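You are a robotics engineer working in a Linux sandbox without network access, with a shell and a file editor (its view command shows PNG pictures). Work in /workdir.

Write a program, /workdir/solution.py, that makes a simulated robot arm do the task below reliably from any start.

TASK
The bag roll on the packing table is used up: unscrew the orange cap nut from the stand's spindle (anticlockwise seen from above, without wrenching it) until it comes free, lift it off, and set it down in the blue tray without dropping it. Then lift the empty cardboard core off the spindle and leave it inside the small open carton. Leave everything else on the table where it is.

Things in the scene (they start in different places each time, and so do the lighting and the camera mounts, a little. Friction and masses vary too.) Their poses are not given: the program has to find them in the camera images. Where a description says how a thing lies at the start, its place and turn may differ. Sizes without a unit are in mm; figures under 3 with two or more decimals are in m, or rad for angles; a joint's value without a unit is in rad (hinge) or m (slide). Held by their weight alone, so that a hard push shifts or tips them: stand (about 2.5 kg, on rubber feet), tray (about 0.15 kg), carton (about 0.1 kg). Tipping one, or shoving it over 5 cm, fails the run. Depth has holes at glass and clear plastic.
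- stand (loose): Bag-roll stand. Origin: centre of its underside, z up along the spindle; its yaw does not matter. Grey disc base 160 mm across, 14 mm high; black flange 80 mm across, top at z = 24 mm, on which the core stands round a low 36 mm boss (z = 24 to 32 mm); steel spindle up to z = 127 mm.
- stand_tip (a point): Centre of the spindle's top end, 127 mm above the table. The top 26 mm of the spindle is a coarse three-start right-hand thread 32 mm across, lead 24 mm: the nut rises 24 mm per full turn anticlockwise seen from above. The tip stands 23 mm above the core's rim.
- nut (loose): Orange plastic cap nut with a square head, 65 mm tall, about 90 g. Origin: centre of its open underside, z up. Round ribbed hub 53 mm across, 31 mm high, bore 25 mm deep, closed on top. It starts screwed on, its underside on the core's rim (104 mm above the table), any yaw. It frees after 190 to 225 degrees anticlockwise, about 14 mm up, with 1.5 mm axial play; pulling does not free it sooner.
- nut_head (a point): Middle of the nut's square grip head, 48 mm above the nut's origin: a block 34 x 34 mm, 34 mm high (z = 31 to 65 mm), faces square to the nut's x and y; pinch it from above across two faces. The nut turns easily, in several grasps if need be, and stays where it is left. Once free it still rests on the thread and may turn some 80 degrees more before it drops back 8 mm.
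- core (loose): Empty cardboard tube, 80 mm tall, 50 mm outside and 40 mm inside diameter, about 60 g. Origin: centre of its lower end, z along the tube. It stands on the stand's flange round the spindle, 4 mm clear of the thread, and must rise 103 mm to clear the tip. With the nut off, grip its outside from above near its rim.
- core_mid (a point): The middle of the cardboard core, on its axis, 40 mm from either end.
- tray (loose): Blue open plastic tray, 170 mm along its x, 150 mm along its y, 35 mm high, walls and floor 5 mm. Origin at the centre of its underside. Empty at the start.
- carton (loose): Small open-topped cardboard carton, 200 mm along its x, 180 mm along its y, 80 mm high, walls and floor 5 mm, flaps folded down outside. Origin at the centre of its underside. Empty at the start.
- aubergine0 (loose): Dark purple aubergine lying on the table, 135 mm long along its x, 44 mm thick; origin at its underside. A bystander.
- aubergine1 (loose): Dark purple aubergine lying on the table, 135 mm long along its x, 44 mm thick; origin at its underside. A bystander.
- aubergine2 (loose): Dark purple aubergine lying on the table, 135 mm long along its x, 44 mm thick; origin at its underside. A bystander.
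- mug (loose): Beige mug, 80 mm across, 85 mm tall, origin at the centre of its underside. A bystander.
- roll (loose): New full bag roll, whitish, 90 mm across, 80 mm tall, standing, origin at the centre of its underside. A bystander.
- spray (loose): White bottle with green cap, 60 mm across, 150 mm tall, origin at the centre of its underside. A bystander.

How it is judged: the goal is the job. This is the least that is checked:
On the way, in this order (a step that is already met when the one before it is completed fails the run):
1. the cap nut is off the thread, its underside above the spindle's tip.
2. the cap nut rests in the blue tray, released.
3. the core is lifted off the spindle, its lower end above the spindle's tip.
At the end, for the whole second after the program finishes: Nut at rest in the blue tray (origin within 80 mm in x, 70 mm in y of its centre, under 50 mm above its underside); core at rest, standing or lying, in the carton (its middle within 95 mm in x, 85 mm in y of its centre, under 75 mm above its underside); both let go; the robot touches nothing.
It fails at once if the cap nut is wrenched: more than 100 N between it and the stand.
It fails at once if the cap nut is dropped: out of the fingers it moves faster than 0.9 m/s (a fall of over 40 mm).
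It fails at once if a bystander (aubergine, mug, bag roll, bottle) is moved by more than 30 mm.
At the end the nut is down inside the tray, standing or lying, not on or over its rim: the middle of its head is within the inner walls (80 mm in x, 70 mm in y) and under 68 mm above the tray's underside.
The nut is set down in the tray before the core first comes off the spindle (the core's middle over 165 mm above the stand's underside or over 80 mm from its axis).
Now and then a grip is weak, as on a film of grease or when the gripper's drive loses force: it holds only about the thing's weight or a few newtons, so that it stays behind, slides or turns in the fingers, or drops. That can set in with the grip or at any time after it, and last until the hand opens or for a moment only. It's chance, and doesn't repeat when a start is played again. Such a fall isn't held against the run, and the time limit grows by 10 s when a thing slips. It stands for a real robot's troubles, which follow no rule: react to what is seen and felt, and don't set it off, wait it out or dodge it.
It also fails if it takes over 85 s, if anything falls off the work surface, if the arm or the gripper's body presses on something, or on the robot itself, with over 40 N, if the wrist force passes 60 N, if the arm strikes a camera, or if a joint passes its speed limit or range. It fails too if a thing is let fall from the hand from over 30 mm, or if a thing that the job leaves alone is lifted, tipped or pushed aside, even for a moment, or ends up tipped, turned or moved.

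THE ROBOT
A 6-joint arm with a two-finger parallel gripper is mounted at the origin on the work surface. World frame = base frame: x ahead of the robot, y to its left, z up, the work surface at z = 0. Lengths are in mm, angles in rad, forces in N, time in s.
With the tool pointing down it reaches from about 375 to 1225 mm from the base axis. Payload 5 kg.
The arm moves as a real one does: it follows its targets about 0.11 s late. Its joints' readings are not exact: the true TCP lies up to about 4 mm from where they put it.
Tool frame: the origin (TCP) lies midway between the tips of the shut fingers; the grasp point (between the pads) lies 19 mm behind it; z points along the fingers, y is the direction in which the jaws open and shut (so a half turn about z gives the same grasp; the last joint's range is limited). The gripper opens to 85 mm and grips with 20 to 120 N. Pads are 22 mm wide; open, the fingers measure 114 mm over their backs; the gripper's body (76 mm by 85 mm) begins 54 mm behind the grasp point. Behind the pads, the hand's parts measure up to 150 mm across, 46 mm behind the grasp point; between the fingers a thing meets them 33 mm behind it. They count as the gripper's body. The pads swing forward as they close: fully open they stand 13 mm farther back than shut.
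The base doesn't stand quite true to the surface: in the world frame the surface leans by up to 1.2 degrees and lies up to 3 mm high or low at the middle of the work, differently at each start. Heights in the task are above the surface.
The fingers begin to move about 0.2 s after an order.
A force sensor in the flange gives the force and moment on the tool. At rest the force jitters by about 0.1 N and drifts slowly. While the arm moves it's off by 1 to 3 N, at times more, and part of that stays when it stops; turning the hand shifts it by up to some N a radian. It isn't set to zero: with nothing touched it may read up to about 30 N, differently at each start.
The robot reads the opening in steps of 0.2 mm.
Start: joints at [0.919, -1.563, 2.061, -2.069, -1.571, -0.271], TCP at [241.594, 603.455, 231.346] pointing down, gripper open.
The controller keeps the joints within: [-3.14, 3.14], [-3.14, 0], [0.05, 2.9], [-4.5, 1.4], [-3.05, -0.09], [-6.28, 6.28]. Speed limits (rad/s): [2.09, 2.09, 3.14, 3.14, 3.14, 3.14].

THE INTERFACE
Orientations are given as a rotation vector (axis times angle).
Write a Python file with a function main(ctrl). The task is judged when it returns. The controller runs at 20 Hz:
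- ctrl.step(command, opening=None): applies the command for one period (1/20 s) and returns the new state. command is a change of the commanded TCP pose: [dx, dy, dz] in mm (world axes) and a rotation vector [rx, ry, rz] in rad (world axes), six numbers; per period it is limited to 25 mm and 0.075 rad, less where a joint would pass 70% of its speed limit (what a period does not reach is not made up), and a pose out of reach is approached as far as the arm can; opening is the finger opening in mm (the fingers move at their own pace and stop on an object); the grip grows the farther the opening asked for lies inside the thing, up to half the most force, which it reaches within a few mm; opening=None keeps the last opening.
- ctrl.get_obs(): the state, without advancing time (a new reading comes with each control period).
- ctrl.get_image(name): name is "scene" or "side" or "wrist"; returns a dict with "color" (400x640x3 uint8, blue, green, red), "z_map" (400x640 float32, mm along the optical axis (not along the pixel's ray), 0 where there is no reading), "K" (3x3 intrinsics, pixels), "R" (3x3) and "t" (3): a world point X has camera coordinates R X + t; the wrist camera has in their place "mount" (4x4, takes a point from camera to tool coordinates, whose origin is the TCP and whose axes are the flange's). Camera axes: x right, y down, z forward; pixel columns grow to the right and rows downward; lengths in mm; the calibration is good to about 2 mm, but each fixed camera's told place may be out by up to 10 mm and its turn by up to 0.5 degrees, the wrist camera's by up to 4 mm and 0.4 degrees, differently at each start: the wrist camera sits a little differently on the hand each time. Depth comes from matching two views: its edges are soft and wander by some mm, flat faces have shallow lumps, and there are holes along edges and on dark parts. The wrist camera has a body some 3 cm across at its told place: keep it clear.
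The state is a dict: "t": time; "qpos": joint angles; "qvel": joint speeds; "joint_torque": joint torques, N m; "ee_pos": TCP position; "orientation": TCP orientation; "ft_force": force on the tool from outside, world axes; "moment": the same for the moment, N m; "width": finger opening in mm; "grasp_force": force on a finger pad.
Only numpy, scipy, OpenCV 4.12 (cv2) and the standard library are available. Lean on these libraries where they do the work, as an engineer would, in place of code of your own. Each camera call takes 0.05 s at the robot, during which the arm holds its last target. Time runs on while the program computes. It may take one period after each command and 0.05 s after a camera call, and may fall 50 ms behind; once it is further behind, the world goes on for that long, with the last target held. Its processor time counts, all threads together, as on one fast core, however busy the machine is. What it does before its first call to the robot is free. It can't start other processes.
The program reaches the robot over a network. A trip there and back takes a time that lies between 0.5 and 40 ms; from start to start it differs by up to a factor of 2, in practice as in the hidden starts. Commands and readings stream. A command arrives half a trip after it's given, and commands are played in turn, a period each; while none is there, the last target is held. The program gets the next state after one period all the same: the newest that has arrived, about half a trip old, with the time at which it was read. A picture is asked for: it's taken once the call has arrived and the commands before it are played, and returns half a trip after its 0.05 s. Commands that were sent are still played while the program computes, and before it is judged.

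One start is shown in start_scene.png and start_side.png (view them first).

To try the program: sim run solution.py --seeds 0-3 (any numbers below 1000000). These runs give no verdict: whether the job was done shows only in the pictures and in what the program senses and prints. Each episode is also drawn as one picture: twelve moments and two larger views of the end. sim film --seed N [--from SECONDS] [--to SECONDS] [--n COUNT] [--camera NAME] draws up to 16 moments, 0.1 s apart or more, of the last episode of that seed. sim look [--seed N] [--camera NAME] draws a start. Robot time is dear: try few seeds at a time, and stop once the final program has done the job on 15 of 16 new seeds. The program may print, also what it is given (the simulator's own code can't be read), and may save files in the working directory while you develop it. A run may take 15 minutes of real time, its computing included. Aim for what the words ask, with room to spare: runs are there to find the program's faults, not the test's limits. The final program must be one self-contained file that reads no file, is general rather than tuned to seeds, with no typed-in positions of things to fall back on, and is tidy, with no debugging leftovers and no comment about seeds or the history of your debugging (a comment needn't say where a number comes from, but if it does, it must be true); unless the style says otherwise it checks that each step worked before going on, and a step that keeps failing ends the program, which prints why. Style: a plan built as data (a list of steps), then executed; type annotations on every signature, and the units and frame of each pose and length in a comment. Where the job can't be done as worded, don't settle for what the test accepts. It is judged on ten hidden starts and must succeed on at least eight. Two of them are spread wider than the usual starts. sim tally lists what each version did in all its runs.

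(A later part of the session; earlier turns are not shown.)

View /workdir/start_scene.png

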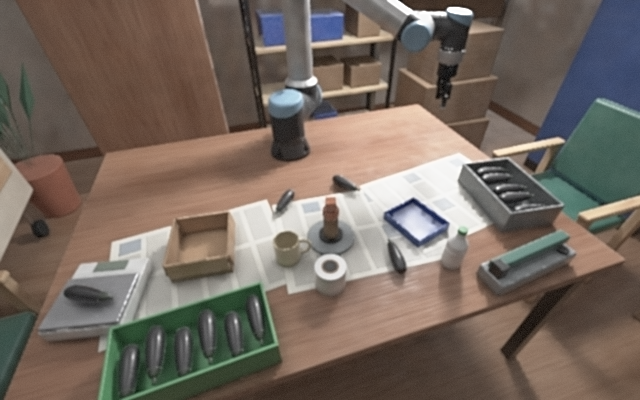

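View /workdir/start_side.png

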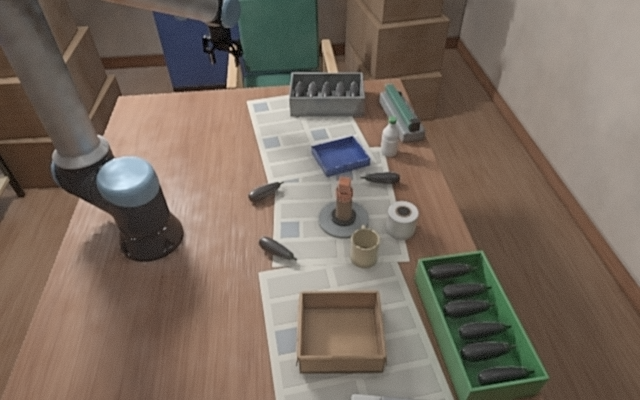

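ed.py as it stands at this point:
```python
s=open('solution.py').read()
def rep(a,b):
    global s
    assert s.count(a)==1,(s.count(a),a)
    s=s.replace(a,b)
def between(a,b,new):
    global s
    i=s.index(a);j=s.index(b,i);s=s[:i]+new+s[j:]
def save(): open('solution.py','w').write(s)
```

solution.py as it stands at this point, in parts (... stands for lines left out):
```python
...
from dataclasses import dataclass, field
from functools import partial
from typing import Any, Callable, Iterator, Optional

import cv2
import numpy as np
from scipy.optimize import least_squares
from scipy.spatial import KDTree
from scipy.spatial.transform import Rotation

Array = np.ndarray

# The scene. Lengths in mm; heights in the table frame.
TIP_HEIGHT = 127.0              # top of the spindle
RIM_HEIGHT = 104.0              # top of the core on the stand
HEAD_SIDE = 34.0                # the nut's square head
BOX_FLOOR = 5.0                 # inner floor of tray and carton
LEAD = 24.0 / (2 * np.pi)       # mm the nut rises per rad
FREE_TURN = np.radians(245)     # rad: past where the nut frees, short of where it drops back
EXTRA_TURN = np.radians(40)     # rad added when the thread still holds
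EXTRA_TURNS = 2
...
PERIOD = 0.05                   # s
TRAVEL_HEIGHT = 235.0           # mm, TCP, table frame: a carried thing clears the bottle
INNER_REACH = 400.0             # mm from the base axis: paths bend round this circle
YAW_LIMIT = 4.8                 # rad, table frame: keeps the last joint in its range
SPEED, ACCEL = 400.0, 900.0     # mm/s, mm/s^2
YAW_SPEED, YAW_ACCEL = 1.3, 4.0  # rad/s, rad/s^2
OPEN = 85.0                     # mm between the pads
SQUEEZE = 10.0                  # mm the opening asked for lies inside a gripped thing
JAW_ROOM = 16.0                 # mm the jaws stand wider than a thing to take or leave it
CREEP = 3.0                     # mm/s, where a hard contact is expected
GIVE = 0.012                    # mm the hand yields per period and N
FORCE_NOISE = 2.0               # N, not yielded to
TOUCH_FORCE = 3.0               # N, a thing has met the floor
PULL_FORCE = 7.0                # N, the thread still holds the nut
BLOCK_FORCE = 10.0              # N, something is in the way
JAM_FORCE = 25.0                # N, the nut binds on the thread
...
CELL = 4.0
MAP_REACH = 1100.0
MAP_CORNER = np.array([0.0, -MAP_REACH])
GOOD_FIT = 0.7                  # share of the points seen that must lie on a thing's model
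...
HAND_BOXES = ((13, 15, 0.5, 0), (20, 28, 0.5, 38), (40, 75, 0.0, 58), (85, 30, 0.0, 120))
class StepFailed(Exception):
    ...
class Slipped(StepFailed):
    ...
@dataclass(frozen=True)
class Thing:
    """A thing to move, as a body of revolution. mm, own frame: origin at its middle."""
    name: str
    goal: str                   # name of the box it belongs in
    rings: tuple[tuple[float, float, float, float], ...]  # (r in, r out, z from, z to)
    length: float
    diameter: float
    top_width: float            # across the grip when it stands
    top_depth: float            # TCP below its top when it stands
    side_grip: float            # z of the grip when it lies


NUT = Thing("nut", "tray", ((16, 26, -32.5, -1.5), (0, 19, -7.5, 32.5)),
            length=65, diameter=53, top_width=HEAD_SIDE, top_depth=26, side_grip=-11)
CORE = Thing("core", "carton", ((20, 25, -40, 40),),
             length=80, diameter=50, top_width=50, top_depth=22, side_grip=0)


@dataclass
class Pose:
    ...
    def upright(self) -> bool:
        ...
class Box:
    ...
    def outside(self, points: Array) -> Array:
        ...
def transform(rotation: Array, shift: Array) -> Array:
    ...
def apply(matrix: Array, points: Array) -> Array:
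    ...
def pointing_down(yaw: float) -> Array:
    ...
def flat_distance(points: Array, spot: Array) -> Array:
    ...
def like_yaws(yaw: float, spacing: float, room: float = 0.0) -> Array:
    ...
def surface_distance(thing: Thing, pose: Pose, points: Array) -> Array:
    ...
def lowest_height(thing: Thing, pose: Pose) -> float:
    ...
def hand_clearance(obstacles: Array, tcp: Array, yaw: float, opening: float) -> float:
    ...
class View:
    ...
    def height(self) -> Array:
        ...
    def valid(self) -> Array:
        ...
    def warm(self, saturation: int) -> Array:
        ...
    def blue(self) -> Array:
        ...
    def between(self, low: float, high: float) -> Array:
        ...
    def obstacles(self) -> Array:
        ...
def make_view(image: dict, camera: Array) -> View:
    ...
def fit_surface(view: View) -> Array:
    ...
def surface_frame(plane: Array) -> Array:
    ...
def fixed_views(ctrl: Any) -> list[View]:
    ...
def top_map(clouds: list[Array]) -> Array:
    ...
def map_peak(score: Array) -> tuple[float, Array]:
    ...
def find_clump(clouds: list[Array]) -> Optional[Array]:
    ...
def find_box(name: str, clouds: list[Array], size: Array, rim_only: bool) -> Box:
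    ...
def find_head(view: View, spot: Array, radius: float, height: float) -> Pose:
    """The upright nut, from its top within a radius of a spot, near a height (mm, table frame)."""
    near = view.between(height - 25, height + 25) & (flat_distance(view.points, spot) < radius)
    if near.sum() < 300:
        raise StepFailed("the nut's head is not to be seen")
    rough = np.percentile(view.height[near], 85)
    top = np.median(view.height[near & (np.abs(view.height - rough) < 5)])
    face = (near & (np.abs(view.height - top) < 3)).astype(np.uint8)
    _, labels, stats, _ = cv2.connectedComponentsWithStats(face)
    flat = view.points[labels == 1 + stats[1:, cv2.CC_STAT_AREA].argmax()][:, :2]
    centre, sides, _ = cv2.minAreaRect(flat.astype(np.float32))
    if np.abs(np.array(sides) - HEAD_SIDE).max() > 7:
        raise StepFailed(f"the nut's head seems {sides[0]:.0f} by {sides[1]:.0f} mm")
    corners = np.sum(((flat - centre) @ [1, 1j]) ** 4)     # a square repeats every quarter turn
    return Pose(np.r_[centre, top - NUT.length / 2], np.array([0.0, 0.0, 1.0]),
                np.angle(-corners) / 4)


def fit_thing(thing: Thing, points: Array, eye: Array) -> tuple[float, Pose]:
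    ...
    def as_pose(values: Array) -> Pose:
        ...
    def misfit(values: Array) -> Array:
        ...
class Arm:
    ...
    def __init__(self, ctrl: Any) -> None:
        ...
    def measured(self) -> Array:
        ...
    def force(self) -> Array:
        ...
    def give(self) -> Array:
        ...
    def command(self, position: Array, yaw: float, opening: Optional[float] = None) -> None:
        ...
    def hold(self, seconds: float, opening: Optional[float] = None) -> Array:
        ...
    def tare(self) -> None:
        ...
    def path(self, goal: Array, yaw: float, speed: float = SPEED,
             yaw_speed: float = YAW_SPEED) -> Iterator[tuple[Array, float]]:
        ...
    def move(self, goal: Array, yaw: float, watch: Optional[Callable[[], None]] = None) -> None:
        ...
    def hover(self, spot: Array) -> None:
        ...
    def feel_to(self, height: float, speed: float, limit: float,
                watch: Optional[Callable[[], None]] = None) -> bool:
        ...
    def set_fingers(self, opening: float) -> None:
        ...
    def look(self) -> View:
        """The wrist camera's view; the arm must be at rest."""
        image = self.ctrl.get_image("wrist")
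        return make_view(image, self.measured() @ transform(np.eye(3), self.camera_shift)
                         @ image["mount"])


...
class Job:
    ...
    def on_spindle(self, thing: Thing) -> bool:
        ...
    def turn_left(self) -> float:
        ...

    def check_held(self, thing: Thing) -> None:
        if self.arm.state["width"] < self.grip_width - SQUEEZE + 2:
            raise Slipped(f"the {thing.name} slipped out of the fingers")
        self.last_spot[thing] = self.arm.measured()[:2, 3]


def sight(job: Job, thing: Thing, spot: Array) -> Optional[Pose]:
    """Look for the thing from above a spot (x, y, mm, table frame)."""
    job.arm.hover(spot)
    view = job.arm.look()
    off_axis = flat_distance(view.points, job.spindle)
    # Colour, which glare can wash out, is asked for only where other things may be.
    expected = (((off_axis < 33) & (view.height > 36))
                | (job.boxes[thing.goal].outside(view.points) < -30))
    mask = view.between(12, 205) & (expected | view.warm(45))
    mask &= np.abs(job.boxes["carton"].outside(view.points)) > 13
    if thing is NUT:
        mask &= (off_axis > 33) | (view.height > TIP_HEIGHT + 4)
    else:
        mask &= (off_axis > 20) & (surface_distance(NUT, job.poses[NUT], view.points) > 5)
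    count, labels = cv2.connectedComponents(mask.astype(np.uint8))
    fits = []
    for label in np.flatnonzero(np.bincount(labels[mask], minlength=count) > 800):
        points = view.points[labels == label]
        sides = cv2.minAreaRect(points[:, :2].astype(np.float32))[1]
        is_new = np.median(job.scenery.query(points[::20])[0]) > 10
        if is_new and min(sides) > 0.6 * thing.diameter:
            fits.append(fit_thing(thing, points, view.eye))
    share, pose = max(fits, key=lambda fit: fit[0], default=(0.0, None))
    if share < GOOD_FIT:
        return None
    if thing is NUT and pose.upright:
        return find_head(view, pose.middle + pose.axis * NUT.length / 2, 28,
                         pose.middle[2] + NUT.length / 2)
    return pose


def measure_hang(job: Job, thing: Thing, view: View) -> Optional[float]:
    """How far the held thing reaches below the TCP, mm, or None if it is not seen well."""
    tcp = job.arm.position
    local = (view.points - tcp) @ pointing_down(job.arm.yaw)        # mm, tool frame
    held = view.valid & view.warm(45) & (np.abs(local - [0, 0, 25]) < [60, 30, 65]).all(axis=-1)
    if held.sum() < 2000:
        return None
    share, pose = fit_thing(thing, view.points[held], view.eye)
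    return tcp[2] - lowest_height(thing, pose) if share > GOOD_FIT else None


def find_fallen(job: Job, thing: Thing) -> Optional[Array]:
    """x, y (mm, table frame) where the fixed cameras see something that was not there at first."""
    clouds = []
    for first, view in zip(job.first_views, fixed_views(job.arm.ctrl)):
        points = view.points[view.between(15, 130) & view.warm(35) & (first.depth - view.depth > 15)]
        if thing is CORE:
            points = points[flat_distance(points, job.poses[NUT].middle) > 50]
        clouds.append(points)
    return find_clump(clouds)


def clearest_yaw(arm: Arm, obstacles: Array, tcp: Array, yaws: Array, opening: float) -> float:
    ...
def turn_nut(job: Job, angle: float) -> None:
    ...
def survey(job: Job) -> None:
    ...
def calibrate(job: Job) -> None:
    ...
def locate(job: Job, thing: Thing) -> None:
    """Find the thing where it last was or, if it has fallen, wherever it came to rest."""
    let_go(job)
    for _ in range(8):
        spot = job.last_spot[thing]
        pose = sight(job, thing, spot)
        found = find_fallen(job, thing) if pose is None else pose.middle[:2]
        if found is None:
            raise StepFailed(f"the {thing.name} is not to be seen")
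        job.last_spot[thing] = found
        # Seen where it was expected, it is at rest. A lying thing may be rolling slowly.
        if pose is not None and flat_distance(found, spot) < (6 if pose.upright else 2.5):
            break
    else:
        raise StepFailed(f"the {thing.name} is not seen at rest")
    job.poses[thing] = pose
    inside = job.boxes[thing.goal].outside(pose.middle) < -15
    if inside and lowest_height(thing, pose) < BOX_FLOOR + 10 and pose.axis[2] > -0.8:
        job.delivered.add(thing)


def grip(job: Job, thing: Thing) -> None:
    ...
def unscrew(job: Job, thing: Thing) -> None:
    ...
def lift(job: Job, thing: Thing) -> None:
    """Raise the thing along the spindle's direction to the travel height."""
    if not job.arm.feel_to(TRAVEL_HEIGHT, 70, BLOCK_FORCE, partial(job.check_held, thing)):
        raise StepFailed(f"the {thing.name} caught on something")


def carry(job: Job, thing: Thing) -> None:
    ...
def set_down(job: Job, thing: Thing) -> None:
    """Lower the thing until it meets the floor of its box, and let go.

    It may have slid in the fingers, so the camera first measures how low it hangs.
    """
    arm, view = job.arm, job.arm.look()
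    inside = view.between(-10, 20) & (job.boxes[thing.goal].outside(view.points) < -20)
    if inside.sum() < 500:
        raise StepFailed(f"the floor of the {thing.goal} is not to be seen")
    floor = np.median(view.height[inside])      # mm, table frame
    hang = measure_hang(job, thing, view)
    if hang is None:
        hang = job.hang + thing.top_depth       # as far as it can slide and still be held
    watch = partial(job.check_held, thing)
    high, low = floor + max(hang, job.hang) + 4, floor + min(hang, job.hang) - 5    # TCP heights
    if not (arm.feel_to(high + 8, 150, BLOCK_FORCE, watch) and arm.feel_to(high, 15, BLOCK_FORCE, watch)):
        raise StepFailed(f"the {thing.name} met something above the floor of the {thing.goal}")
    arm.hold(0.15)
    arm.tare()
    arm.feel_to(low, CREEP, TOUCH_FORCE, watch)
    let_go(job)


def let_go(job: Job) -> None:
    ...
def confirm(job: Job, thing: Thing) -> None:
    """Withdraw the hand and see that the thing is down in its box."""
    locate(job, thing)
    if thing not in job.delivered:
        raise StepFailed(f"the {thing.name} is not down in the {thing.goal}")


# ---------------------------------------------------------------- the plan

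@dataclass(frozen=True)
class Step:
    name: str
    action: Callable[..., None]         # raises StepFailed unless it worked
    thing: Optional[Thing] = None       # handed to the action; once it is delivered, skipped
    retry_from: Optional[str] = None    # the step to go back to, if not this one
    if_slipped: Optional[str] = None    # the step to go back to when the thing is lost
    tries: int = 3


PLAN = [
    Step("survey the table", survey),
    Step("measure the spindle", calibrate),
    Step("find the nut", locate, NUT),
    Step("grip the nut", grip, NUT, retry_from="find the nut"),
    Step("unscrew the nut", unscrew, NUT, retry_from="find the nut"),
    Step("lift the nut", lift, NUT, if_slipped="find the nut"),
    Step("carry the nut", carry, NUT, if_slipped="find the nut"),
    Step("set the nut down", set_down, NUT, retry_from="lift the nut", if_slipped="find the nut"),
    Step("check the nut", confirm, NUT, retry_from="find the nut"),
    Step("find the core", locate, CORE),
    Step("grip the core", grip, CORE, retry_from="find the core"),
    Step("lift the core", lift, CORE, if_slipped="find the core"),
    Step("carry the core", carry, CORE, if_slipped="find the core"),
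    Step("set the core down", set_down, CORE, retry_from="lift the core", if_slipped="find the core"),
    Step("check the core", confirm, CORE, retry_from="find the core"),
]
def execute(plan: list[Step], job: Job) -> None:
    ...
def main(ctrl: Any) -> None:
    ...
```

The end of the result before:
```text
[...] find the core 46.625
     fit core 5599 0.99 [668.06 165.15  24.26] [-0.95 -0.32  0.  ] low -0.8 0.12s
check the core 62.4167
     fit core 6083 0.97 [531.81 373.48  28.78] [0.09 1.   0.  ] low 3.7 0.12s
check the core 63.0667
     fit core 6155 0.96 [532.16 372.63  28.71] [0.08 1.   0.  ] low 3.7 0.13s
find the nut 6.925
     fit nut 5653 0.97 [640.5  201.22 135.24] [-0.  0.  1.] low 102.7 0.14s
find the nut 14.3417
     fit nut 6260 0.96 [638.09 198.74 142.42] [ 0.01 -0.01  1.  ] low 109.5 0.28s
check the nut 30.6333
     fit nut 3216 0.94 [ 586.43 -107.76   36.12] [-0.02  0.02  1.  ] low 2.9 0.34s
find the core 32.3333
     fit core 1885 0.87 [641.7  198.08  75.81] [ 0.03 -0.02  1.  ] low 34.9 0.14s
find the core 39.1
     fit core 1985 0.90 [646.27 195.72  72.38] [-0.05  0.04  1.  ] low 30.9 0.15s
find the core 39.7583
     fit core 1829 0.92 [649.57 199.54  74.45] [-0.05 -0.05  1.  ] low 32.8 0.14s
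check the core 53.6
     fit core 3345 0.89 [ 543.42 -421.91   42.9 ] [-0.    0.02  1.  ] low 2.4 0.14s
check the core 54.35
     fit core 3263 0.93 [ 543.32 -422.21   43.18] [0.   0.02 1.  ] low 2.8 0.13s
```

```bash
cd /workdir; cat > v5.py <<'E'
from solution import *
import pickle,glob
for f in sorted(glob.glob('data/r_*')):
    L,I=pickle.load(open(f,'rb'));sp=[l for l in L if l[0]=='grip the nut'][0][2][:2]
    for n,name,im,o,T,s in I[4:]:
        if n=='wrist' and name=='find the core':
            v=make_view(im,np.linalg.inv(T)@transform(Rotation.from_rotvec(o['orientation']).as_matrix(),o['ee_pos'])@transform(np.eye(3),s)@im['mount'])
            m=v.between(35,80)&(abs(flat_distance(v.points,sp)-25)<8)
            print(f,o['t'],round(flat_distance(o['ee_pos'],sp)),m.sum(),(m&v.warm(30)).sum(),(m&v.warm(45)).sum(),np.percentile(v.hsv[m][:,1],[10,50,90]) if m.any() else 0)
E
python3 v5.py
```

```text
data/r_01044684.pkl 37.5083 3 620 573 500 [33.9 59.  96. ]
data/r_01044684.pkl 45.275 184 34 0 0 [ 0.  5. 10.]
data/r_01044684.pkl 46.625 123 26 0 0 [0.  3.  8.5]
data/r_01069764.pkl 32.3333 5 489 470 391 [39. 53. 88.]
data/r_01069764.pkl 39.1 5 320 258 155 [ 28.   45.  113.1]
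data/r_01069764.pkl 39.7583 5 267 210 122 [ 27.  43. 113.]
data/r_01127560.pkl 26.9333 4 560 547 505 [46.  75.  90.1]
data/r_01192562.pkl 30.4917 2 625 624 552 [44. 64. 92.]
data/r_01192562.pkl 51.1083 483 0 0 0 0
data/r_01279651.pkl 27.4917 3 563 527 345 [34. 48. 59.]
data/r_01443238.pkl 34.3417 2 602 582 426 [35.1 59.  71. ]
data/r_01443238.pkl 40.2583 2 631 604 485 [36. 60. 72.]
```

```bash
cd /workdir; cat > e3.py <<'E'
from ed import *
rep('''def sight(job''','''def core_is_seated(job: Job, view: View) -> bool:
    """Whether the core's wall and rim are both seen round the spindle."""
    ring = np.abs(flat_distance(view.points, job.spindle) - CORE.diameter / 2) < 8
    ring &= view.warm(20) | (view.hsv[..., 2] > 235)        # cardboard, or glare on it
    wall, rim = view.between(35, 80), view.between(RIM_HEIGHT - 15, RIM_HEIGHT + 15)
    return bool(min(np.sum(ring & wall), np.sum(ring & rim)) > 200)


def sight(job''')
rep('''    off_axis = flat_distance(view.points, job.spindle)
''','''    if thing is CORE and core_is_seated(job, view):
        return Pose(np.r_[job.spindle, job.seated_height - (NUT.length + CORE.length) / 2], UP)
    off_axis = flat_distance(view.points, job.spindle)
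''')
rep('''np.array([0.0, 0.0, 1.0]),
                np.angle''','UP, np.angle')
rep("Array = np.ndarray\n","Array = np.ndarray\nUP = np.array([0.0, 0.0, 1.0])  # table frame\n")
rep("(off_axis > 33) | (view","(off_axis > 40) | (view")
rep("and pose.axis[2] > -0.8:","and pose.axis[2] > -0.5:")
save()
E
python3 e3.py; cat > f1.py <<'E'
FAULTS={KEY[4]:[('carry the nut',2,4),('carry the core',2,4)],KEY[7]:[('lift the nut',14,4),('set the core down',8,4)],
KEY[0]:[('carry the nut',4,4),('lift the core',44,4)]}
E
cat solution.py devtail.py fault.py f1.py > devf.py; sim run devf.py --seeds 0,4,7
```

```text
seed 0: ran (68.79 s, 2.04 s of it while the program computed)
  peaks (forces smoothed over 0.04 s; joint_speed as a share of its limit): {'wrist_N': 12.96, 'joint_speed': 0.44}
  printed:
         fit nut 5623 0.95 [ 586.52 -268.96  135.7 ] [-0.01 -0.    1.  ]
        7.9 find the nut       [ 586.5  -270.47  235.  ] yaw -1.95 F [0.93 0.93 0.67] w 85.0 g 0 hang 0.0
       11.4 grip the nut       [ 586.5  -270.47  142.13] yaw -2.30 F [1.98 1.74 2.8 ] w 32.9 g 60 hang 39.0
       17.7 unscrew the nut    [ 586.5  -270.47  161.94] yaw 1.98 F [2.19 1.56 2.58] w 32.9 g 60 hang 39.0
       18.8 lift the nut       [ 586.5  -270.47  235.  ] yaw 1.98 F [0.61 1.28 2.64] w 32.9 g 60 hang 39.0
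      >>> fault carry the nut 18.9667
       19.5 carry the nut      [572.03 -74.59 235.  ] yaw 1.98 F [1.42 2.22 1.55] w 25.1 g 0 hang 39.0
    19.5 s: could not carry the nut: the nut slipped out of the fingers
         fit nut 5090 0.84 [537.44 -71.13  22.61] [ 0.02  0.98 -0.19]
         fit nut 3710 0.95 [538.82 -73.01  22.84] [ 0.12  0.97 -0.21]
       22.1 find the nut       [537.44 -71.13 235.  ] yaw 1.98 F [1.12 4.95 0.92] w 85.0 g 0 hang 39.0
       26.7 grip the nut       [537.49 -83.68  10.28] yaw 1.45 F [1.76 1.85 5.77] w 47.7 g 61 hang 12.8
       30.0 lift the nut       [537.49 -83.68 235.  ] yaw 1.45 F [1.11 1.2  4.84] w 47.7 g 62 hang 12.8
       31.6 carry the nut      [546. 278. 235.] yaw 1.45 F [2.13 2.59 2.45] w 47.7 g 62 hang 12.8
         fit nut 25791 0.93 [547.86 289.26 245.56] [ 0.11  0.97 -0.21]
         hang seen 14.935488518804561
       37.5 set the nut down   [546.   278.    16.67] yaw 1.45 F [2.53 1.81 6.25] w 69.0 g 0 hang 12.8
         fit nut 4378 0.93 [546.68 289.31  28.56] [ 0.09  0.97 -0.21]
         fit nut 4395 0.89 [546.96 288.96  28.42] [ 0.1   0.97 -0.21]
       39.7 check the nut      [546.68 289.31 235.  ] yaw 1.45 F [1.41 1.18 2.85] w 85.0 g 0 hang 12.8
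       42.1 find the core      [ 586.5  -270.47  235.  ] yaw 1.45 F [1.48 3.27 1.9 ] w 85.0 g 0 hang 12.8
       45.2 grip the core      [ 586.49 -270.47   81.43] yaw 1.45 F [ 2.64  1.22 12.2 ] w 47.7 g 61 hang 58.0
      >>> fault lift the core 47.3833
       47.5 lift the core      [ 586.49 -270.47  235.  ] yaw 1.45 F [1.41 1.08 5.53] w 47.7 g 62 hang 58.0
       47.9 carry the core     [ 556.35 -177.01  235.  ] yaw 1.45 F [2.2  1.68 1.6 ] w 40.6 g 0 hang 58.0
    47.9 s: could not carry the core: the core slipped out of the fingers
       50.2 find the core      [ 586.5  -270.47  235.  ] yaw 1.45 F [1.95 4.48 1.59] w 85.0 g 0 hang 58.0
       54.3 grip the core      [ 586.5  -270.47   81.4 ] yaw 2.23 F [ 1.38  2.14 11.13] w 48.4 g 61 hang 58.0
       56.5 lift the core      [ 587.42 -272.52  235.  ] yaw 2.23 F [ 6.07 10.69  8.66] w 48.2 g 63 hang 58.0
       58.1 carry the core     [478.  66. 235.] yaw 2.23 F [2.15 3.49 1.41] w 48.2 g 63 hang 58.0
         fit core 25557 0.96 [475.58  71.02 225.68] [ 0.03 -0.06  1.  ]
         hang seen 50.94888348602109
       65.2 set the core down  [478.    66.    54.53] yaw 2.23 F [2.76 1.53 7.25] w 65.9 g 0 hang 58.0
         fit core 3278 0.91 [473.17  72.03  44.16] [0.   0.01 1.  ]
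         fit core 3343 0.95 [470.77  72.34  44.4 ] [ 0.09 -0.    1.  ]
       67.2 check the core     [473.17  72.03 235.  ] yaw 2.23 F [1.72 0.96 2.36] w 85.0 g 0 hang 58.0
    Done: the nut is in the tray and the core is in the carton.
    01192562
seed 4: ran (66.73 s, 2.41 s of it while the program computed)
  peaks (forces smoothed over 0.04 s; joint_speed as a share of its limit): {'wrist_N': 8.72, 'joint_speed': 0.41}
  printed:
         fit nut 5737 0.96 [588.48  15.19 135.74] [ 0.   -0.01  1.  ]
        7.3 find the nut       [588.2   13.96 235.  ] yaw -1.95 F [1.02 0.52 0.51] w 85.0 g 0 hang 0.0
       10.9 grip the nut       [588.2   13.96 142.18] yaw -2.53 F [1.71 1.36 4.54] w 33.1 g 59 hang 39.0
       17.2 unscrew the nut    [588.2   13.96 162.01] yaw 1.74 F [1.38 1.15 3.88] w 33.1 g 60 hang 39.0
       18.3 lift the nut       [588.2   13.96 235.  ] yaw 1.74 F [1.76 1.05 2.46] w 33.1 g 60 hang 39.0
      >>> fault carry the nut 18.3583
       18.9 carry the nut      [ 557.1  -140.02  235.  ] yaw 1.74 F [1.32 2.38 1.95] w 24.6 g 0 hang 39.0
    18.9 s: could not carry the nut: the nut slipped out of the fingers
         fit nut 3504 0.93 [ 523.89 -185.84   22.17] [-0.91  0.34 -0.22]
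         fit nut 3891 0.93 [ 523.1  -185.59   21.49] [-0.91  0.35 -0.22]
       21.6 find the nut       [ 523.89 -185.84  235.  ] yaw 1.74 F [1.56 5.07 0.96] w 85.0 g 0 hang 39.0
       26.6 grip the nut       [ 533.11 -189.49    8.99] yaw 2.77 F [2.52 2.55 9.28] w 47.7 g 61 hang 12.9
       29.9 lift the nut       [ 533.11 -189.49  235.  ] yaw 2.77 F [1.99 1.35 3.09] w 47.7 g 62 hang 12.9
       31.1 carry the nut      [ 526. -294.  235.] yaw 1.98 F [1.62 2.68 2.81] w 47.7 g 62 hang 12.9
         fit nut 25107 0.87 [ 522.57 -284.96  246.33] [-0.42  0.89 -0.2 ]
         hang seen 13.855666238324204
       36.8 set the nut down   [ 526.   -294.     14.04] yaw 1.98 F [1.85 1.56 5.72] w 69.0 g 0 hang 12.9
         fit nut 4258 0.90 [ 521.7  -286.19   26.37] [-0.39  0.89 -0.22]
         fit nut 4190 0.95 [ 522.64 -285.76   26.42] [-0.37  0.9  -0.23]
       38.9 check the nut      [ 521.7  -286.19  235.  ] yaw 1.98 F [1.98 1.43 2.89] w 85.0 g 0 hang 12.9
       40.7 find the core      [588.2   13.96 235.  ] yaw 1.98 F [2.16 2.31 1.68] w 85.0 g 0 hang 12.9
       43.9 grip the core      [588.19  13.96  81.3 ] yaw 1.98 F [2.57 1.79 9.15] w 47.7 g 61 hang 58.0
       46.1 lift the core      [588.19  13.96 235.  ] yaw 1.98 F [1.19 1.48 4.84] w 47.7 g 62 hang 58.0
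      >>> fault carry the core 46.175
       46.7 carry the core     [548.53 163.87 235.  ] yaw 1.98 F [0.63 1.66 1.93] w 40.4 g 0 hang 58.0
    46.7 s: could not carry the core: the core slipped out of the fingers
         fit core 5853 0.99 [575.05 104.63  35.67] [ 0.19 -0.91  0.37]
         fit core 5932 0.96 [573.76 105.86  38.09] [ 0.22 -0.94  0.27]
       49.0 find the core      [575.05 104.63 235.  ] yaw 1.98 F [1.54 5.72 1.16] w 85.0 g 0 hang 58.0
       53.1 grip the core      [573.73 105.86  23.33] yaw 1.80 F [3.13 1.57 9.87] w 48.8 g 61 hang 20.0
       56.2 lift the core      [573.73 105.86 235.  ] yaw 1.80 F [1.78 1.1  6.06] w 48.8 g 62 hang 20.0
       57.6 carry the core     [494. 370. 235.] yaw 1.80 F [1.55 2.39 1.66] w 48.8 g 62 hang 20.0
         fit core 30216 0.97 [489.65 387.08 244.51] [ 0.23 -0.92  0.32]
         hang seen 27.113353433683386
       63.0 set the core down  [494.   370.    29.37] yaw 1.80 F [1.64 3.2  5.52] w 65.9 g 0 hang 20.0
         fit core 6005 0.97 [496.62 356.61  29.08] [-0.23  0.97  0.  ]
         fit core 6072 0.93 [496.92 356.09  28.97] [ 0.24 -0.97  0.  ]
       65.2 check the core     [496.62 356.61 235.  ] yaw 1.80 F [1.39 1.6  3.09] w 85.0 g 0 hang 20.0
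    Done: the nut is in the tray and the core is in the carton.
    01279651
seed 7: ran (48.23 s, 1.77 s of it while the program computed)
  peaks (forces smoothed over 0.04 s; joint_speed as a share of its limit): {'wrist_N': 12.44, 'joint_speed': 0.41}
  printed:
         fit nut 5553 0.97 [530.82 250.8  135.29] [ 0. -0.  1.]
        6.8 find the nut       [529.8  248.84 235.  ] yaw -1.95 F [0.9  1.02 1.33] w 85.0 g 0 hang 0.0
       10.5 grip the nut       [529.8  248.84 141.79] yaw -2.52 F [1.79 1.26 5.29] w 32.9 g 59 hang 39.0
       16.8 unscrew the nut    [529.8  248.84 161.66] yaw 1.75 F [1.74 1.51 4.3 ] w 32.9 g 63 hang 39.0
      >>> fault lift the nut 17.4167
       17.9 lift the nut       [529.8  248.84 235.  ] yaw 1.75 F [0.89 1.08 2.5 ] w 36.9 g 0 hang 39.0
       18.0 carry the nut      [530.47 242.33 235.  ] yaw 1.75 F [0.18 1.15 0.8 ] w 24.6 g 0 hang 39.0
    18.0 s: could not carry the nut: the nut slipped out of the fingers
         fit nut 6949 0.98 [530.97 247.09 150.18] [0.01 0.01 1.  ]
       19.0 find the nut       [529.92 248.78 235.  ] yaw 1.75 F [0.75 1.09 1.46] w 85.0 g 0 hang 39.0
       22.1 grip the nut       [529.8  248.84 156.53] yaw 1.64 F [1.07 0.99 3.03] w 32.9 g 61 hang 39.0
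       24.1 unscrew the nut    [529.8  248.84 161.55] yaw 2.04 F [0.79 1.33 2.74] w 32.9 g 61 hang 39.0
       25.2 lift the nut       [529.8  248.84 235.  ] yaw 2.04 F [0.95 0.94 2.23] w 32.9 g 61 hang 39.0
       27.3 carry the nut      [ 586. -298.  235.] yaw 2.04 F [1.61 2.5  2.84] w 32.9 g 61 hang 39.0
         fit nut 17163 0.92 [ 586.34 -299.13  227.95] [-0.03 -0.01  1.  ]
         hang seen 40.21846365581675
       32.2 set the nut down   [ 586.   -298.     42.51] yaw 2.04 F [2.43 2.14 8.22] w 50.0 g 0 hang 39.0
         fit nut 3234 0.95 [ 587.63 -299.71   36.01] [0.01 0.02 1.  ]
       33.5 check the nut      [ 585.93 -297.94  235.  ] yaw 2.04 F [1.25 1.38 2.61] w 76.8 g 0 hang 39.0
       35.9 find the core      [529.8  248.84 235.  ] yaw 2.04 F [1.87 3.32 2.64] w 85.0 g 0 hang 39.0
       39.1 grip the core      [529.74 248.84  81.04] yaw 2.04 F [ 5.07  1.65 14.77] w 48.4 g 61 hang 58.0
       41.3 lift the core      [529.74 248.84 235.  ] yaw 2.04 F [1.48 1.25 7.45] w 48.2 g 62 hang 58.0
       42.8 carry the core     [586. -54. 235.] yaw 2.04 F [1.39 2.93 2.13] w 48.2 g 62 hang 58.0
         fit core 20091 0.98 [586.24 -54.45 215.58] [-0. -0.  1.]
         hang seen 59.5035507201691
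      >>> fault set the core down 43.3417
       43.9 set the core down  [586.   -54.   114.95] yaw 2.04 F [1.55 1.53 1.66] w 40.4 g 0 hang 58.0
    43.9 s: could not set the core down: the core slipped out of the fingers
         fit core 5828 0.99 [646.83 -34.12  27.71] [-0.68 -0.73  0.01]
         fit core 5872 0.95 [647.81 -33.28  27.72] [-0.69 -0.72  0.  ]
       46.7 find the core      [646.83 -34.12 235.  ] yaw 2.04 F [1.46 1.52 2.35] w 85.0 g 0 hang 58.0
    Done: the nut is in the tray and the core is in the carton.
    01234712
seed 0 drawn, picture: /workdir/pics/film_24_0.png
seed 4 drawn, picture: /workdir/pics/film_24_4.png
seed 7 drawn, picture: /workdir/pics/film_24_7.png
3 run
```

```bash
cd /workdir; cat > e4.py <<'E'
from ed import *
rep("    diameter: float\n","    diameter: float             # across the grip when it lies\n")
rep("diameter=53","diameter=51")
rep('''def measure_hang(''','''def look_at_hand(job: Job, thing: Thing) -> View:
    """The wrist camera's view, after seeing in it that something is between the pads."""
    view = job.arm.look()
    local = apply(np.linalg.inv(job.arm.measured()), view.points[view.valid])   # mm, tool frame
    if np.sum((np.abs(local) < [35, job.grip_width / 2 - 7, 45]).all(axis=1)) < 500:
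        raise Slipped(f"the {thing.name} is not seen between the fingers")
    return view


def measure_hang(''')
rep('''caught on something")
''','''caught on something")
    look_at_hand(job, thing)
''')
rep("arm, view = job.arm, job.arm.look()","arm, view = job.arm, look_at_hand(job, thing)")
rep("""camera's view; the arm must be at rest.""","""camera's view. For what is not in the hand, the arm must be at rest.""")
rep('''    for _ in range(8):
        spot''','''    searches = [partial(find_fallen, job, thing), job.spindle.copy]
    for _ in range(8):
        spot''')
between("    searches = [","    else:\n        raise StepFailed(f\"the {thing.name} is not seen at rest",'''    other_spots = likely_spots(job, thing)
    spot = job.last_spot[thing]         # x, y, mm, table frame
    for _ in range(8):
        pose = sight(job, thing, spot)
        if pose is None:
            spot = next(other_spots, None)
            if spot is None:
                raise StepFailed(f"the {thing.name} is not to be seen")
            continue
        moved = flat_distance(pose.middle, spot)
        spot = job.last_spot[thing] = pose.middle[:2]
        if moved < (6 if pose.upright else 2.5):    # mm; a lying thing may be rolling slowly
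            break
''')
between("def find_fallen","    clouds = []",'''def likely_spots(job: Job, thing: Thing) -> Iterator[Array]:
    """Where to look for a lost thing (x, y, mm, table frame).

    First where the fixed cameras see something that was not there before, then the stand.
    """
''')
rep("    return find_clump(clouds)\n","""    fallen = find_clump(clouds)
    if fallen is not None:
        yield fallen
    yield job.spindle
""")
save()
E
python3 e4.py; cat > v6.py <<'E'
from solution import *
import pickle,glob
class A:
    def get_image(s,n):return s.I[n=='side'][2]
for f in sorted(glob.glob('data/r_*')):
    L,I=pickle.load(open(f,'rb'));a=A();a.ctrl=a;a.I=I;j=Job(a);survey(j);out=[]
    for b,h,w in(('tray',44,50),('carton',63,66)):
        out.append('%s room %.0f'%(b,max(hand_clearance(j.scenery.data,np.r_[j.boxes[b].centre,h],y,w) for y in np.arange(8)*np.pi/8)))
    for n,name,im,o,T,s in I[4:]:
        if n!='wrist':continue
        M=np.linalg.inv(T)@transform(Rotation.from_rotvec(o['orientation']).as_matrix(),o['ee_pos'])
        v=make_view(im,M@transform(np.eye(3),s)@im['mount']);th=NUT if 'nut' in name else CORE
        if name[:3] in('set','che'):
            out.append('%s %d'%(name[:3],np.sum((np.abs(apply(np.linalg.inv(M),v.points[v.valid]))<[35,th.top_width/2-7,45]).all(1))))
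        if name[:4]=='grip':
            i=next(i for i,l in enumerate(L) if l[1]>o['t']+.01 and l[0]!=name);tcp,y=L[i-1][2:4]
            if tcp[2]>75:
                p=Pose(tcp-UP*(th.length/2-th.top_depth),UP);ar=v.obstacles()[::3];ar=ar[(surface_distance(th,p,ar)>8)&(flat_distance(ar,tcp)>th.top_width/2)]
                out.append('%s room %.0f'%(th.name,hand_clearance(ar,tcp,y,th.top_width+16)))
    print(out)
E
python3 v6.py; awk 'length>105' solution.py; sed -n '/what the steps share/,$p' solution.py
```

```text
['tray room 174', 'carton room 42', 'nut room inf', 'set 9819', 'che 21', 'core room 177', 'set 22402', 'che 21', 'che 27']
['tray room 118', 'carton room 41', 'nut room 92', 'nut room inf', 'set 9779', 'che 23', 'core room 99', 'core room 96', 'set 14371', 'che 15', 'che 14']
['tray room 85', 'carton room 37', 'nut room inf', 'set 9893', 'che 7', 'core room inf', 'set 15123', 'che 18']
['tray room 103', 'carton room 41', 'nut room inf', 'set 12550', 'che 9', 'che 3', 'core room 84', 'core room 6', 'set 20082', 'che 10', 'che 22']
['tray room 113', 'carton room 41', 'nut room inf', 'nut room inf', 'set 9813', 'che 7', 'core room 151', 'set 15031']
['tray room 159', 'carton room 46', 'nut room inf', 'set 12382', 'che 14', 'che 23', 'core room 148', 'set 20886', 'che 37', 'che 24']
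['tray room 133', 'carton room 40', 'nut room inf']
['tray room 206', 'carton room 44', 'nut room inf', 'nut room inf', 'set 9860', 'che 17', 'core room 101', 'core room 101', 'set 15645', 'che 6']
    around = around[(surface_distance(thing, pose, around) > 8) & (flat_distance(around, tcp) > width / 2)]
    if not (arm.feel_to(high + 8, 150, BLOCK_FORCE, watch) and arm.feel_to(high, 15, BLOCK_FORCE, watch)):
# ---------------------------------------------------------------- what the steps share

@dataclass
class Job:
    """What is known so far. Table frame, mm."""
    arm: Arm
    first_views: list[View] = field(default_factory=list)
    boxes: dict[str, Box] = field(default_factory=dict)
    scenery: Optional[KDTree] = None    # points on all that stays where it is
    spindle: Optional[Array] = None     # x, y of its axis
    seated_height: float = 0.0          # of the nut's middle, fully screwed on
    last_spot: dict[Thing, Array] = field(default_factory=dict)  # x, y where last seen or felt
    poses: dict[Thing, Pose] = field(default_factory=dict)       # as last seen
    delivered: set[Thing] = field(default_factory=set)
    grip_width: float = 0.0             # of the thing in the hand
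    hang: float = 0.0                   # how far that thing reaches below the TCP

    def on_spindle(self, thing: Thing) -> bool:
        pose = self.poses[thing]
        return pose.upright and bool(flat_distance(pose.middle, self.spindle) < 12)

    def turn_left(self) -> float:
        """How far the nut has yet to be turned, rad, going by the height it was seen at."""
        risen = self.poses[NUT].middle[2] - self.seated_height
        return float(np.clip(FREE_TURN - risen / LEAD, 0, FREE_TURN)) if self.on_spindle(NUT) else 0.0

    def check_held(self, thing: Thing) -> None:
        if self.arm.state["width"] < self.grip_width - SQUEEZE + 2:
            raise Slipped(f"the {thing.name} slipped out of the fingers")
        self.last_spot[thing] = self.arm.measured()[:2, 3]


def core_is_seated(job: Job, view: View) -> bool:
    """Whether the core's wall and rim are both seen round the spindle."""
    ring = np.abs(flat_distance(view.points, job.spindle) - CORE.diameter / 2) < 8
    ring &= view.warm(20) | (view.hsv[..., 2] > 235)        # cardboard, or glare on it
    wall, rim = view.between(35, 80), view.between(RIM_HEIGHT - 15, RIM_HEIGHT + 15)
    return bool(min(np.sum(ring & wall), np.sum(ring & rim)) > 200)


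def sight(job: Job, thing: Thing, spot: Array) -> Optional[Pose]:
    """Look for the thing from above a spot (x, y, mm, table frame)."""
    job.arm.hover(spot)
    view = job.arm.look()
    if thing is CORE and core_is_seated(job, view):
        return Pose(np.r_[job.spindle, job.seated_height - (NUT.length + CORE.length) / 2], UP)
    off_axis = flat_distance(view.points, job.spindle)
    # Colour, which glare can wash out, is asked for only where other things may be.
    expected = (((off_axis < 33) & (view.height > 36))
                | (job.boxes[thing.goal].outside(view.points) < -30))
    mask = view.between(12, 205) & (expected | view.warm(45))
    mask &= np.abs(job.boxes["carton"].outside(view.points)) > 13
    if thing is NUT:
        mask &= (off_axis > 40) | (view.height > TIP_HEIGHT + 4)
    else:
        mask &= (off_axis > 20) & (surface_distance(NUT, job.poses[NUT], view.points) > 5)
    count, labels = cv2.connectedComponents(mask.astype(np.uint8))
    fits = []
    for label in np.flatnonzero(np.bincount(labels[mask], minlength=count) > 800):
        points = view.points[labels == label]
        sides = cv2.minAreaRect(points[:, :2].astype(np.float32))[1]
        is_new = np.median(job.scenery.query(points[::20])[0]) > 10
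        if is_new and min(sides) > 0.6 * thing.diameter:
            fits.append(fit_thing(thing, points, view.eye))
    share, pose = max(fits, key=lambda fit: fit[0], default=(0.0, None))
    if share < GOOD_FIT:
        return None
    if thing is NUT and pose.upright:
        return find_head(view, pose.middle + pose.axis * NUT.length / 2, 28,
                         pose.middle[2] + NUT.length / 2)
    return pose


def look_at_hand(job: Job, thing: Thing) -> View:
    """The wrist camera's view, after seeing in it that something is between the pads."""
    view = job.arm.look()
    local = apply(np.linalg.inv(job.arm.measured()), view.points[view.valid])   # mm, tool frame
    if np.sum((np.abs(local) < [35, job.grip_width / 2 - 7, 45]).all(axis=1)) < 500:
        raise Slipped(f"the {thing.name} is not seen between the fingers")
    return view


def measure_hang(job: Job, thing: Thing, view: View) -> Optional[float]:
    """How far the held thing reaches below the TCP, mm, or None if it is not seen well."""
    tcp = job.arm.position
    local = (view.points - tcp) @ pointing_down(job.arm.yaw)        # mm, tool frame
    held = view.valid & view.warm(45) & (np.abs(local - [0, 0, 25]) < [60, 30, 65]).all(axis=-1)
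    if held.sum() < 2000:
        return None
    share, pose = fit_thing(thing, view.points[held], view.eye)
    return tcp[2] - lowest_height(thing, pose) if share > GOOD_FIT else None


def likely_spots(job: Job, thing: Thing) -> Iterator[Array]:
    """Where to look for a lost thing (x, y, mm, table frame).

    First where the fixed cameras see something that was not there before, then the stand.
    """
    clouds = []
    for first, view in zip(job.first_views, fixed_views(job.arm.ctrl)):
        points = view.points[view.between(15, 130) & view.warm(35) & (first.depth - view.depth > 15)]
        if thing is CORE:
            points = points[flat_distance(points, job.poses[NUT].middle) > 50]
        clouds.append(points)
    fallen = find_clump(clouds)
    if fallen is not None:
        yield fallen
    yield job.spindle


def clearest_yaw(arm: Arm, obstacles: Array, tcp: Array, yaws: Array, opening: float) -> float:
    """Of the yaws (rad), a near one with room for the hand at tcp (table frame; lengths in mm)."""
    obstacles = obstacles[(flat_distance(obstacles, tcp) < 130) & (obstacles[:, 2] > tcp[2])]
    room = np.array([hand_clearance(obstacles, tcp, yaw, opening) for yaw in yaws])
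    best = np.argmax(np.minimum(room, 25) - np.abs(yaws - arm.yaw))
    if room[best] < -3:
        raise StepFailed("there is no room for the hand")
    return float(yaws[best])


def turn_nut(job: Job, angle: float) -> None:
    """Turn the gripped nut anticlockwise by an angle (rad), rising with the thread."""
    arm = job.arm
    eased = np.zeros(3)         # mm, table frame
    for position, yaw in arm.path(arm.position + [0, 0, LEAD * angle], arm.yaw + angle, yaw_speed=0.9):
        eased += arm.give()
        arm.command(position + eased, yaw)
        job.check_held(NUT)
        if np.linalg.norm(arm.force()) > JAM_FORCE:
            raise StepFailed("the nut binds")
        if arm.state["width"] > job.grip_width + 4:
            raise StepFailed("the nut turned in the fingers")
    arm.hold(0.15)


# ---------------------------------------------------------------- the steps

def survey(job: Job) -> None:
    """Find the stand, the tray and the carton with the fixed cameras."""
    views = job.first_views = fixed_views(job.arm.ctrl)
    job.spindle = find_clump([v.points[v.between(RIM_HEIGHT + 6, 180) & v.warm(55)] for v in views])
    if job.spindle is None:
        raise StepFailed("the nut is not to be seen")
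    blue = [v.points[v.between(-10, 45) & v.blue()] for v in views]
    brown = [v.points[v.between(45, 95) & v.warm(55)] for v in views]
    job.boxes = {"tray": find_box("tray", blue, np.array([170.0, 150.0]), rim_only=False),
                 "carton": find_box("carton", brown, np.array([200.0, 180.0]), rim_only=True)}
    points = np.vstack([view.obstacles() for view in views])
    job.scenery = KDTree(points[flat_distance(points, job.spindle) > 60])


def calibrate(job: Job) -> None:
    """Measure the spindle and the surface from two views half a turn apart.

    The errors of the wrist camera and the force sensor that turn with the hand cancel in
    the mean of the two readings, and half their difference measures them.
    """
    arm = job.arm
    middles, planes, forces = [], [], []
    for yaw in (arm.yaw, arm.yaw - np.copysign(np.pi, arm.yaw)):
        arm.move(np.r_[job.spindle, TRAVEL_HEIGHT], yaw)
        forces.append(arm.hold(0.15))
        view = arm.look()
        middles.append(find_head(view, job.spindle, 55, RIM_HEIGHT + NUT.length).middle)
        planes.append(fit_surface(view))
    level = surface_frame(np.mean(planes, axis=0))
    middle = apply(np.linalg.inv(level), np.mean(middles, axis=0))
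    if np.linalg.norm(middles[0] - middles[1]) > 20 or abs(middle[2] - RIM_HEIGHT - NUT.length / 2) > 8:
        raise StepFailed("the two views of the nut do not fit the stand")
    to_tool = pointing_down(arm.yaw).T
    arm.camera_shift = to_tool @ (middles[0] - middles[1]) / 2
    arm.turning_bias = to_tool @ (forces[1] - forces[0]) / 2
    arm.fixed_bias = np.mean(forces, axis=0)
    arm.table, arm.position = level, apply(np.linalg.inv(level), arm.position)
    job.spindle, job.seated_height = middle[:2], middle[2]
    job.last_spot = {NUT: job.spindle, CORE: job.spindle}


def locate(job: Job, thing: Thing) -> None:
    """Find the thing where it last was or, if it has fallen, wherever it came to rest."""
    let_go(job)
    other_spots = likely_spots(job, thing)
    spot = job.last_spot[thing]         # x, y, mm, table frame
    for _ in range(8):
        pose = sight(job, thing, spot)
        if pose is None:
            spot = next(other_spots, None)
            if spot is None:
                raise StepFailed(f"the {thing.name} is not to be seen")
            continue
        moved = flat_distance(pose.middle, spot)
        spot = job.last_spot[thing] = pose.middle[:2]
        if moved < (6 if pose.upright else 2.5):    # mm; a lying thing may be rolling slowly
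            break
    else:
        raise StepFailed(f"the {thing.name} is not seen at rest")
    job.poses[thing] = pose
    inside = job.boxes[thing.goal].outside(pose.middle) < -15
    if inside and lowest_height(thing, pose) < BOX_FLOOR + 10 and pose.axis[2] > -0.5:
        job.delivered.add(thing)


def grip(job: Job, thing: Thing) -> None:
    """Take the thing from above: by its top if it stands, across its body if it lies."""
    arm, pose = job.arm, job.poses[thing]
    if pose.axis[2] < -0.8:
        raise StepFailed(f"the {thing.name} stands on its head")
    if pose.upright:
        width = thing.top_width
        tcp = pose.middle + pose.axis * (thing.length / 2 - thing.top_depth)    # mm, table frame
        if flat_distance(tcp, job.spindle) < 8:
            tcp[:2] = job.spindle
        yaws = (like_yaws(pose.yaw, np.pi / 2, job.turn_left() + EXTRA_TURNS * EXTRA_TURN)
                if thing is NUT else like_yaws(arm.yaw, np.pi / 8))
    else:
        width = thing.diameter
        tcp = pose.middle + pose.axis * thing.side_grip - [0, 0, 15]
        yaws = like_yaws(np.arctan2(pose.axis[1], pose.axis[0]), np.pi)
    around = arm.look().obstacles()[::3]
    around = around[(surface_distance(thing, pose, around) > 8) & (flat_distance(around, tcp) > width / 2)]
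    yaw = clearest_yaw(arm, around, tcp, yaws, width + JAW_ROOM)

    arm.hold(PERIOD, width + JAW_ROOM)
    arm.move(np.r_[tcp[:2], TRAVEL_HEIGHT], yaw)
    arm.tare()
    if not (arm.feel_to(tcp[2] + 50, 150, BLOCK_FORCE) and arm.feel_to(tcp[2], 45, BLOCK_FORCE)):
        raise StepFailed(f"the hand met something on its way down to the {thing.name}")
    job.grip_width, job.hang = width, tcp[2] - lowest_height(thing, pose)
    arm.set_fingers(width - SQUEEZE)
    if abs(arm.state["width"] - width) > 6:
        raise StepFailed(f"the fingers shut to {arm.state['width']:.0f} mm, not {width:.0f} mm")


def unscrew(job: Job, thing: Thing) -> None:
    """Turn the nut until a gentle pull shows that the thread has let go of it."""
    if not job.on_spindle(thing):
        return
    arm = job.arm
    for angle in [job.turn_left()] + [EXTRA_TURN] * EXTRA_TURNS:
        turn_nut(job, angle)
        height = arm.position[2]        # mm, table frame
        if arm.feel_to(height + 3.5, CREEP, PULL_FORCE):
            return
        arm.feel_to(height, CREEP, PULL_FORCE)
    raise StepFailed("the thread still holds the nut")


def lift(job: Job, thing: Thing) -> None:
    """Raise the thing along the spindle's direction to the travel height."""
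    if not job.arm.feel_to(TRAVEL_HEIGHT, 70, BLOCK_FORCE, partial(job.check_held, thing)):
        raise StepFailed(f"the {thing.name} caught on something")
    look_at_hand(job, thing)


def carry(job: Job, thing: Thing) -> None:
    """Bring the thing over the middle of its box, the hand turned so that it fits in."""
    arm, centre = job.arm, job.boxes[thing.goal].centre
    yaw = clearest_yaw(arm, job.scenery.data, np.r_[centre, BOX_FLOOR + job.hang],
                       like_yaws(arm.yaw, np.pi / 8), job.grip_width + JAW_ROOM)
    arm.move(np.r_[centre, TRAVEL_HEIGHT], yaw, partial(job.check_held, thing))


def set_down(job: Job, thing: Thing) -> None:
    """Lower the thing until it meets the floor of its box, and let go.

    It may have slid in the fingers, so the camera first measures how low it hangs.
    """
    arm, view = job.arm, look_at_hand(job, thing)
    inside = view.between(-10, 20) & (job.boxes[thing.goal].outside(view.points) < -20)
    if inside.sum() < 500:
        raise StepFailed(f"the floor of the {thing.goal} is not to be seen")
    floor = np.median(view.height[inside])      # mm, table frame
    hang = measure_hang(job, thing, view)
    if hang is None:
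        hang = job.hang + thing.top_depth       # as far as it can slide and still be held
    watch = partial(job.check_held, thing)
    high, low = floor + max(hang, job.hang) + 4, floor + min(hang, job.hang) - 5    # TCP heights
    if not (arm.feel_to(high + 8, 150, BLOCK_FORCE, watch) and arm.feel_to(high, 15, BLOCK_FORCE, watch)):
        raise StepFailed(f"the {thing.name} met something above the floor of the {thing.goal}")
    arm.hold(0.15)
    arm.tare()
    arm.feel_to(low, CREEP, TOUCH_FORCE, watch)
    let_go(job)


def let_go(job: Job) -> None:
    """Open the fingers, if they are gripping, just clear of the thing."""
    if job.grip_width:
        job.arm.set_fingers(min(OPEN, max(job.grip_width, job.arm.state["width"]) + JAW_ROOM))
        job.grip_width = 0.0


def confirm(job: Job, thing: Thing) -> None:
    """Withdraw the hand and see that the thing is down in its box."""
    locate(job, thing)
    if thing not in job.delivered:
        raise StepFailed(f"the {thing.name} is not down in the {thing.goal}")


# ---------------------------------------------------------------- the plan

@dataclass(frozen=True)
class Step:
    name: str
    action: Callable[..., None]         # raises StepFailed unless it worked
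    thing: Optional[Thing] = None       # handed to the action; once it is delivered, skipped
    retry_from: Optional[str] = None    # the step to go back to, if not this one
    if_slipped: Optional[str] = None    # the step to go back to when the thing is lost
    tries: int = 3


PLAN = [
    Step("survey the table", survey),
    Step("measure the spindle", calibrate),
    Step("find the nut", locate, NUT),
    Step("grip the nut", grip, NUT, retry_from="find the nut"),
    Step("unscrew the nut", unscrew, NUT, retry_from="find the nut"),
    Step("lift the nut", lift, NUT, if_slipped="find the nut"),
    Step("carry the nut", carry, NUT, if_slipped="find the nut"),
    Step("set the nut down", set_down, NUT, retry_from="lift the nut", if_slipped="find the nut"),
    Step("check the nut", confirm, NUT, retry_from="find the nut"),
    Step("find the core", locate, CORE),
    Step("grip the core", grip, CORE, retry_from="find the core"),
    Step("lift the core", lift, CORE, if_slipped="find the core"),
    Step("carry the core", carry, CORE, if_slipped="find the core"),
    Step("set the core down", set_down, CORE, retry_from="lift the core", if_slipped="find the core"),
    Step("check the core", confirm, CORE, retry_from="find the core"),
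]


def execute(plan: list[Step], job: Job) -> None:
    """Run the steps in turn, going back after a failure, until done or out of tries."""
    names = [step.name for step in plan]
    failures = dict.fromkeys(names, 0)
    index = 0
    while index < len(plan):
        step = plan[index]
        try:
            if step.thing is None:
                step.action(job)
            elif step.thing not in job.delivered:
                step.action(job, step.thing)
            index += 1
        except StepFailed as failure:
            failures[step.name] += 1
            print(f"{job.arm.state['t']:.1f} s: could not {step.name}: {failure}")
            if failures[step.name] == step.tries:
                print(f"Stopped: '{step.name}' failed {step.tries} times.")
                return
            slipped = step.if_slipped if isinstance(failure, Slipped) else None
            index = names.index(slipped or step.retry_from or step.name)
    print("Done: the nut is in the tray and the core is in the carton.")


def main(ctrl: Any) -> None:
    execute(PLAN, Job(Arm(ctrl)))
```

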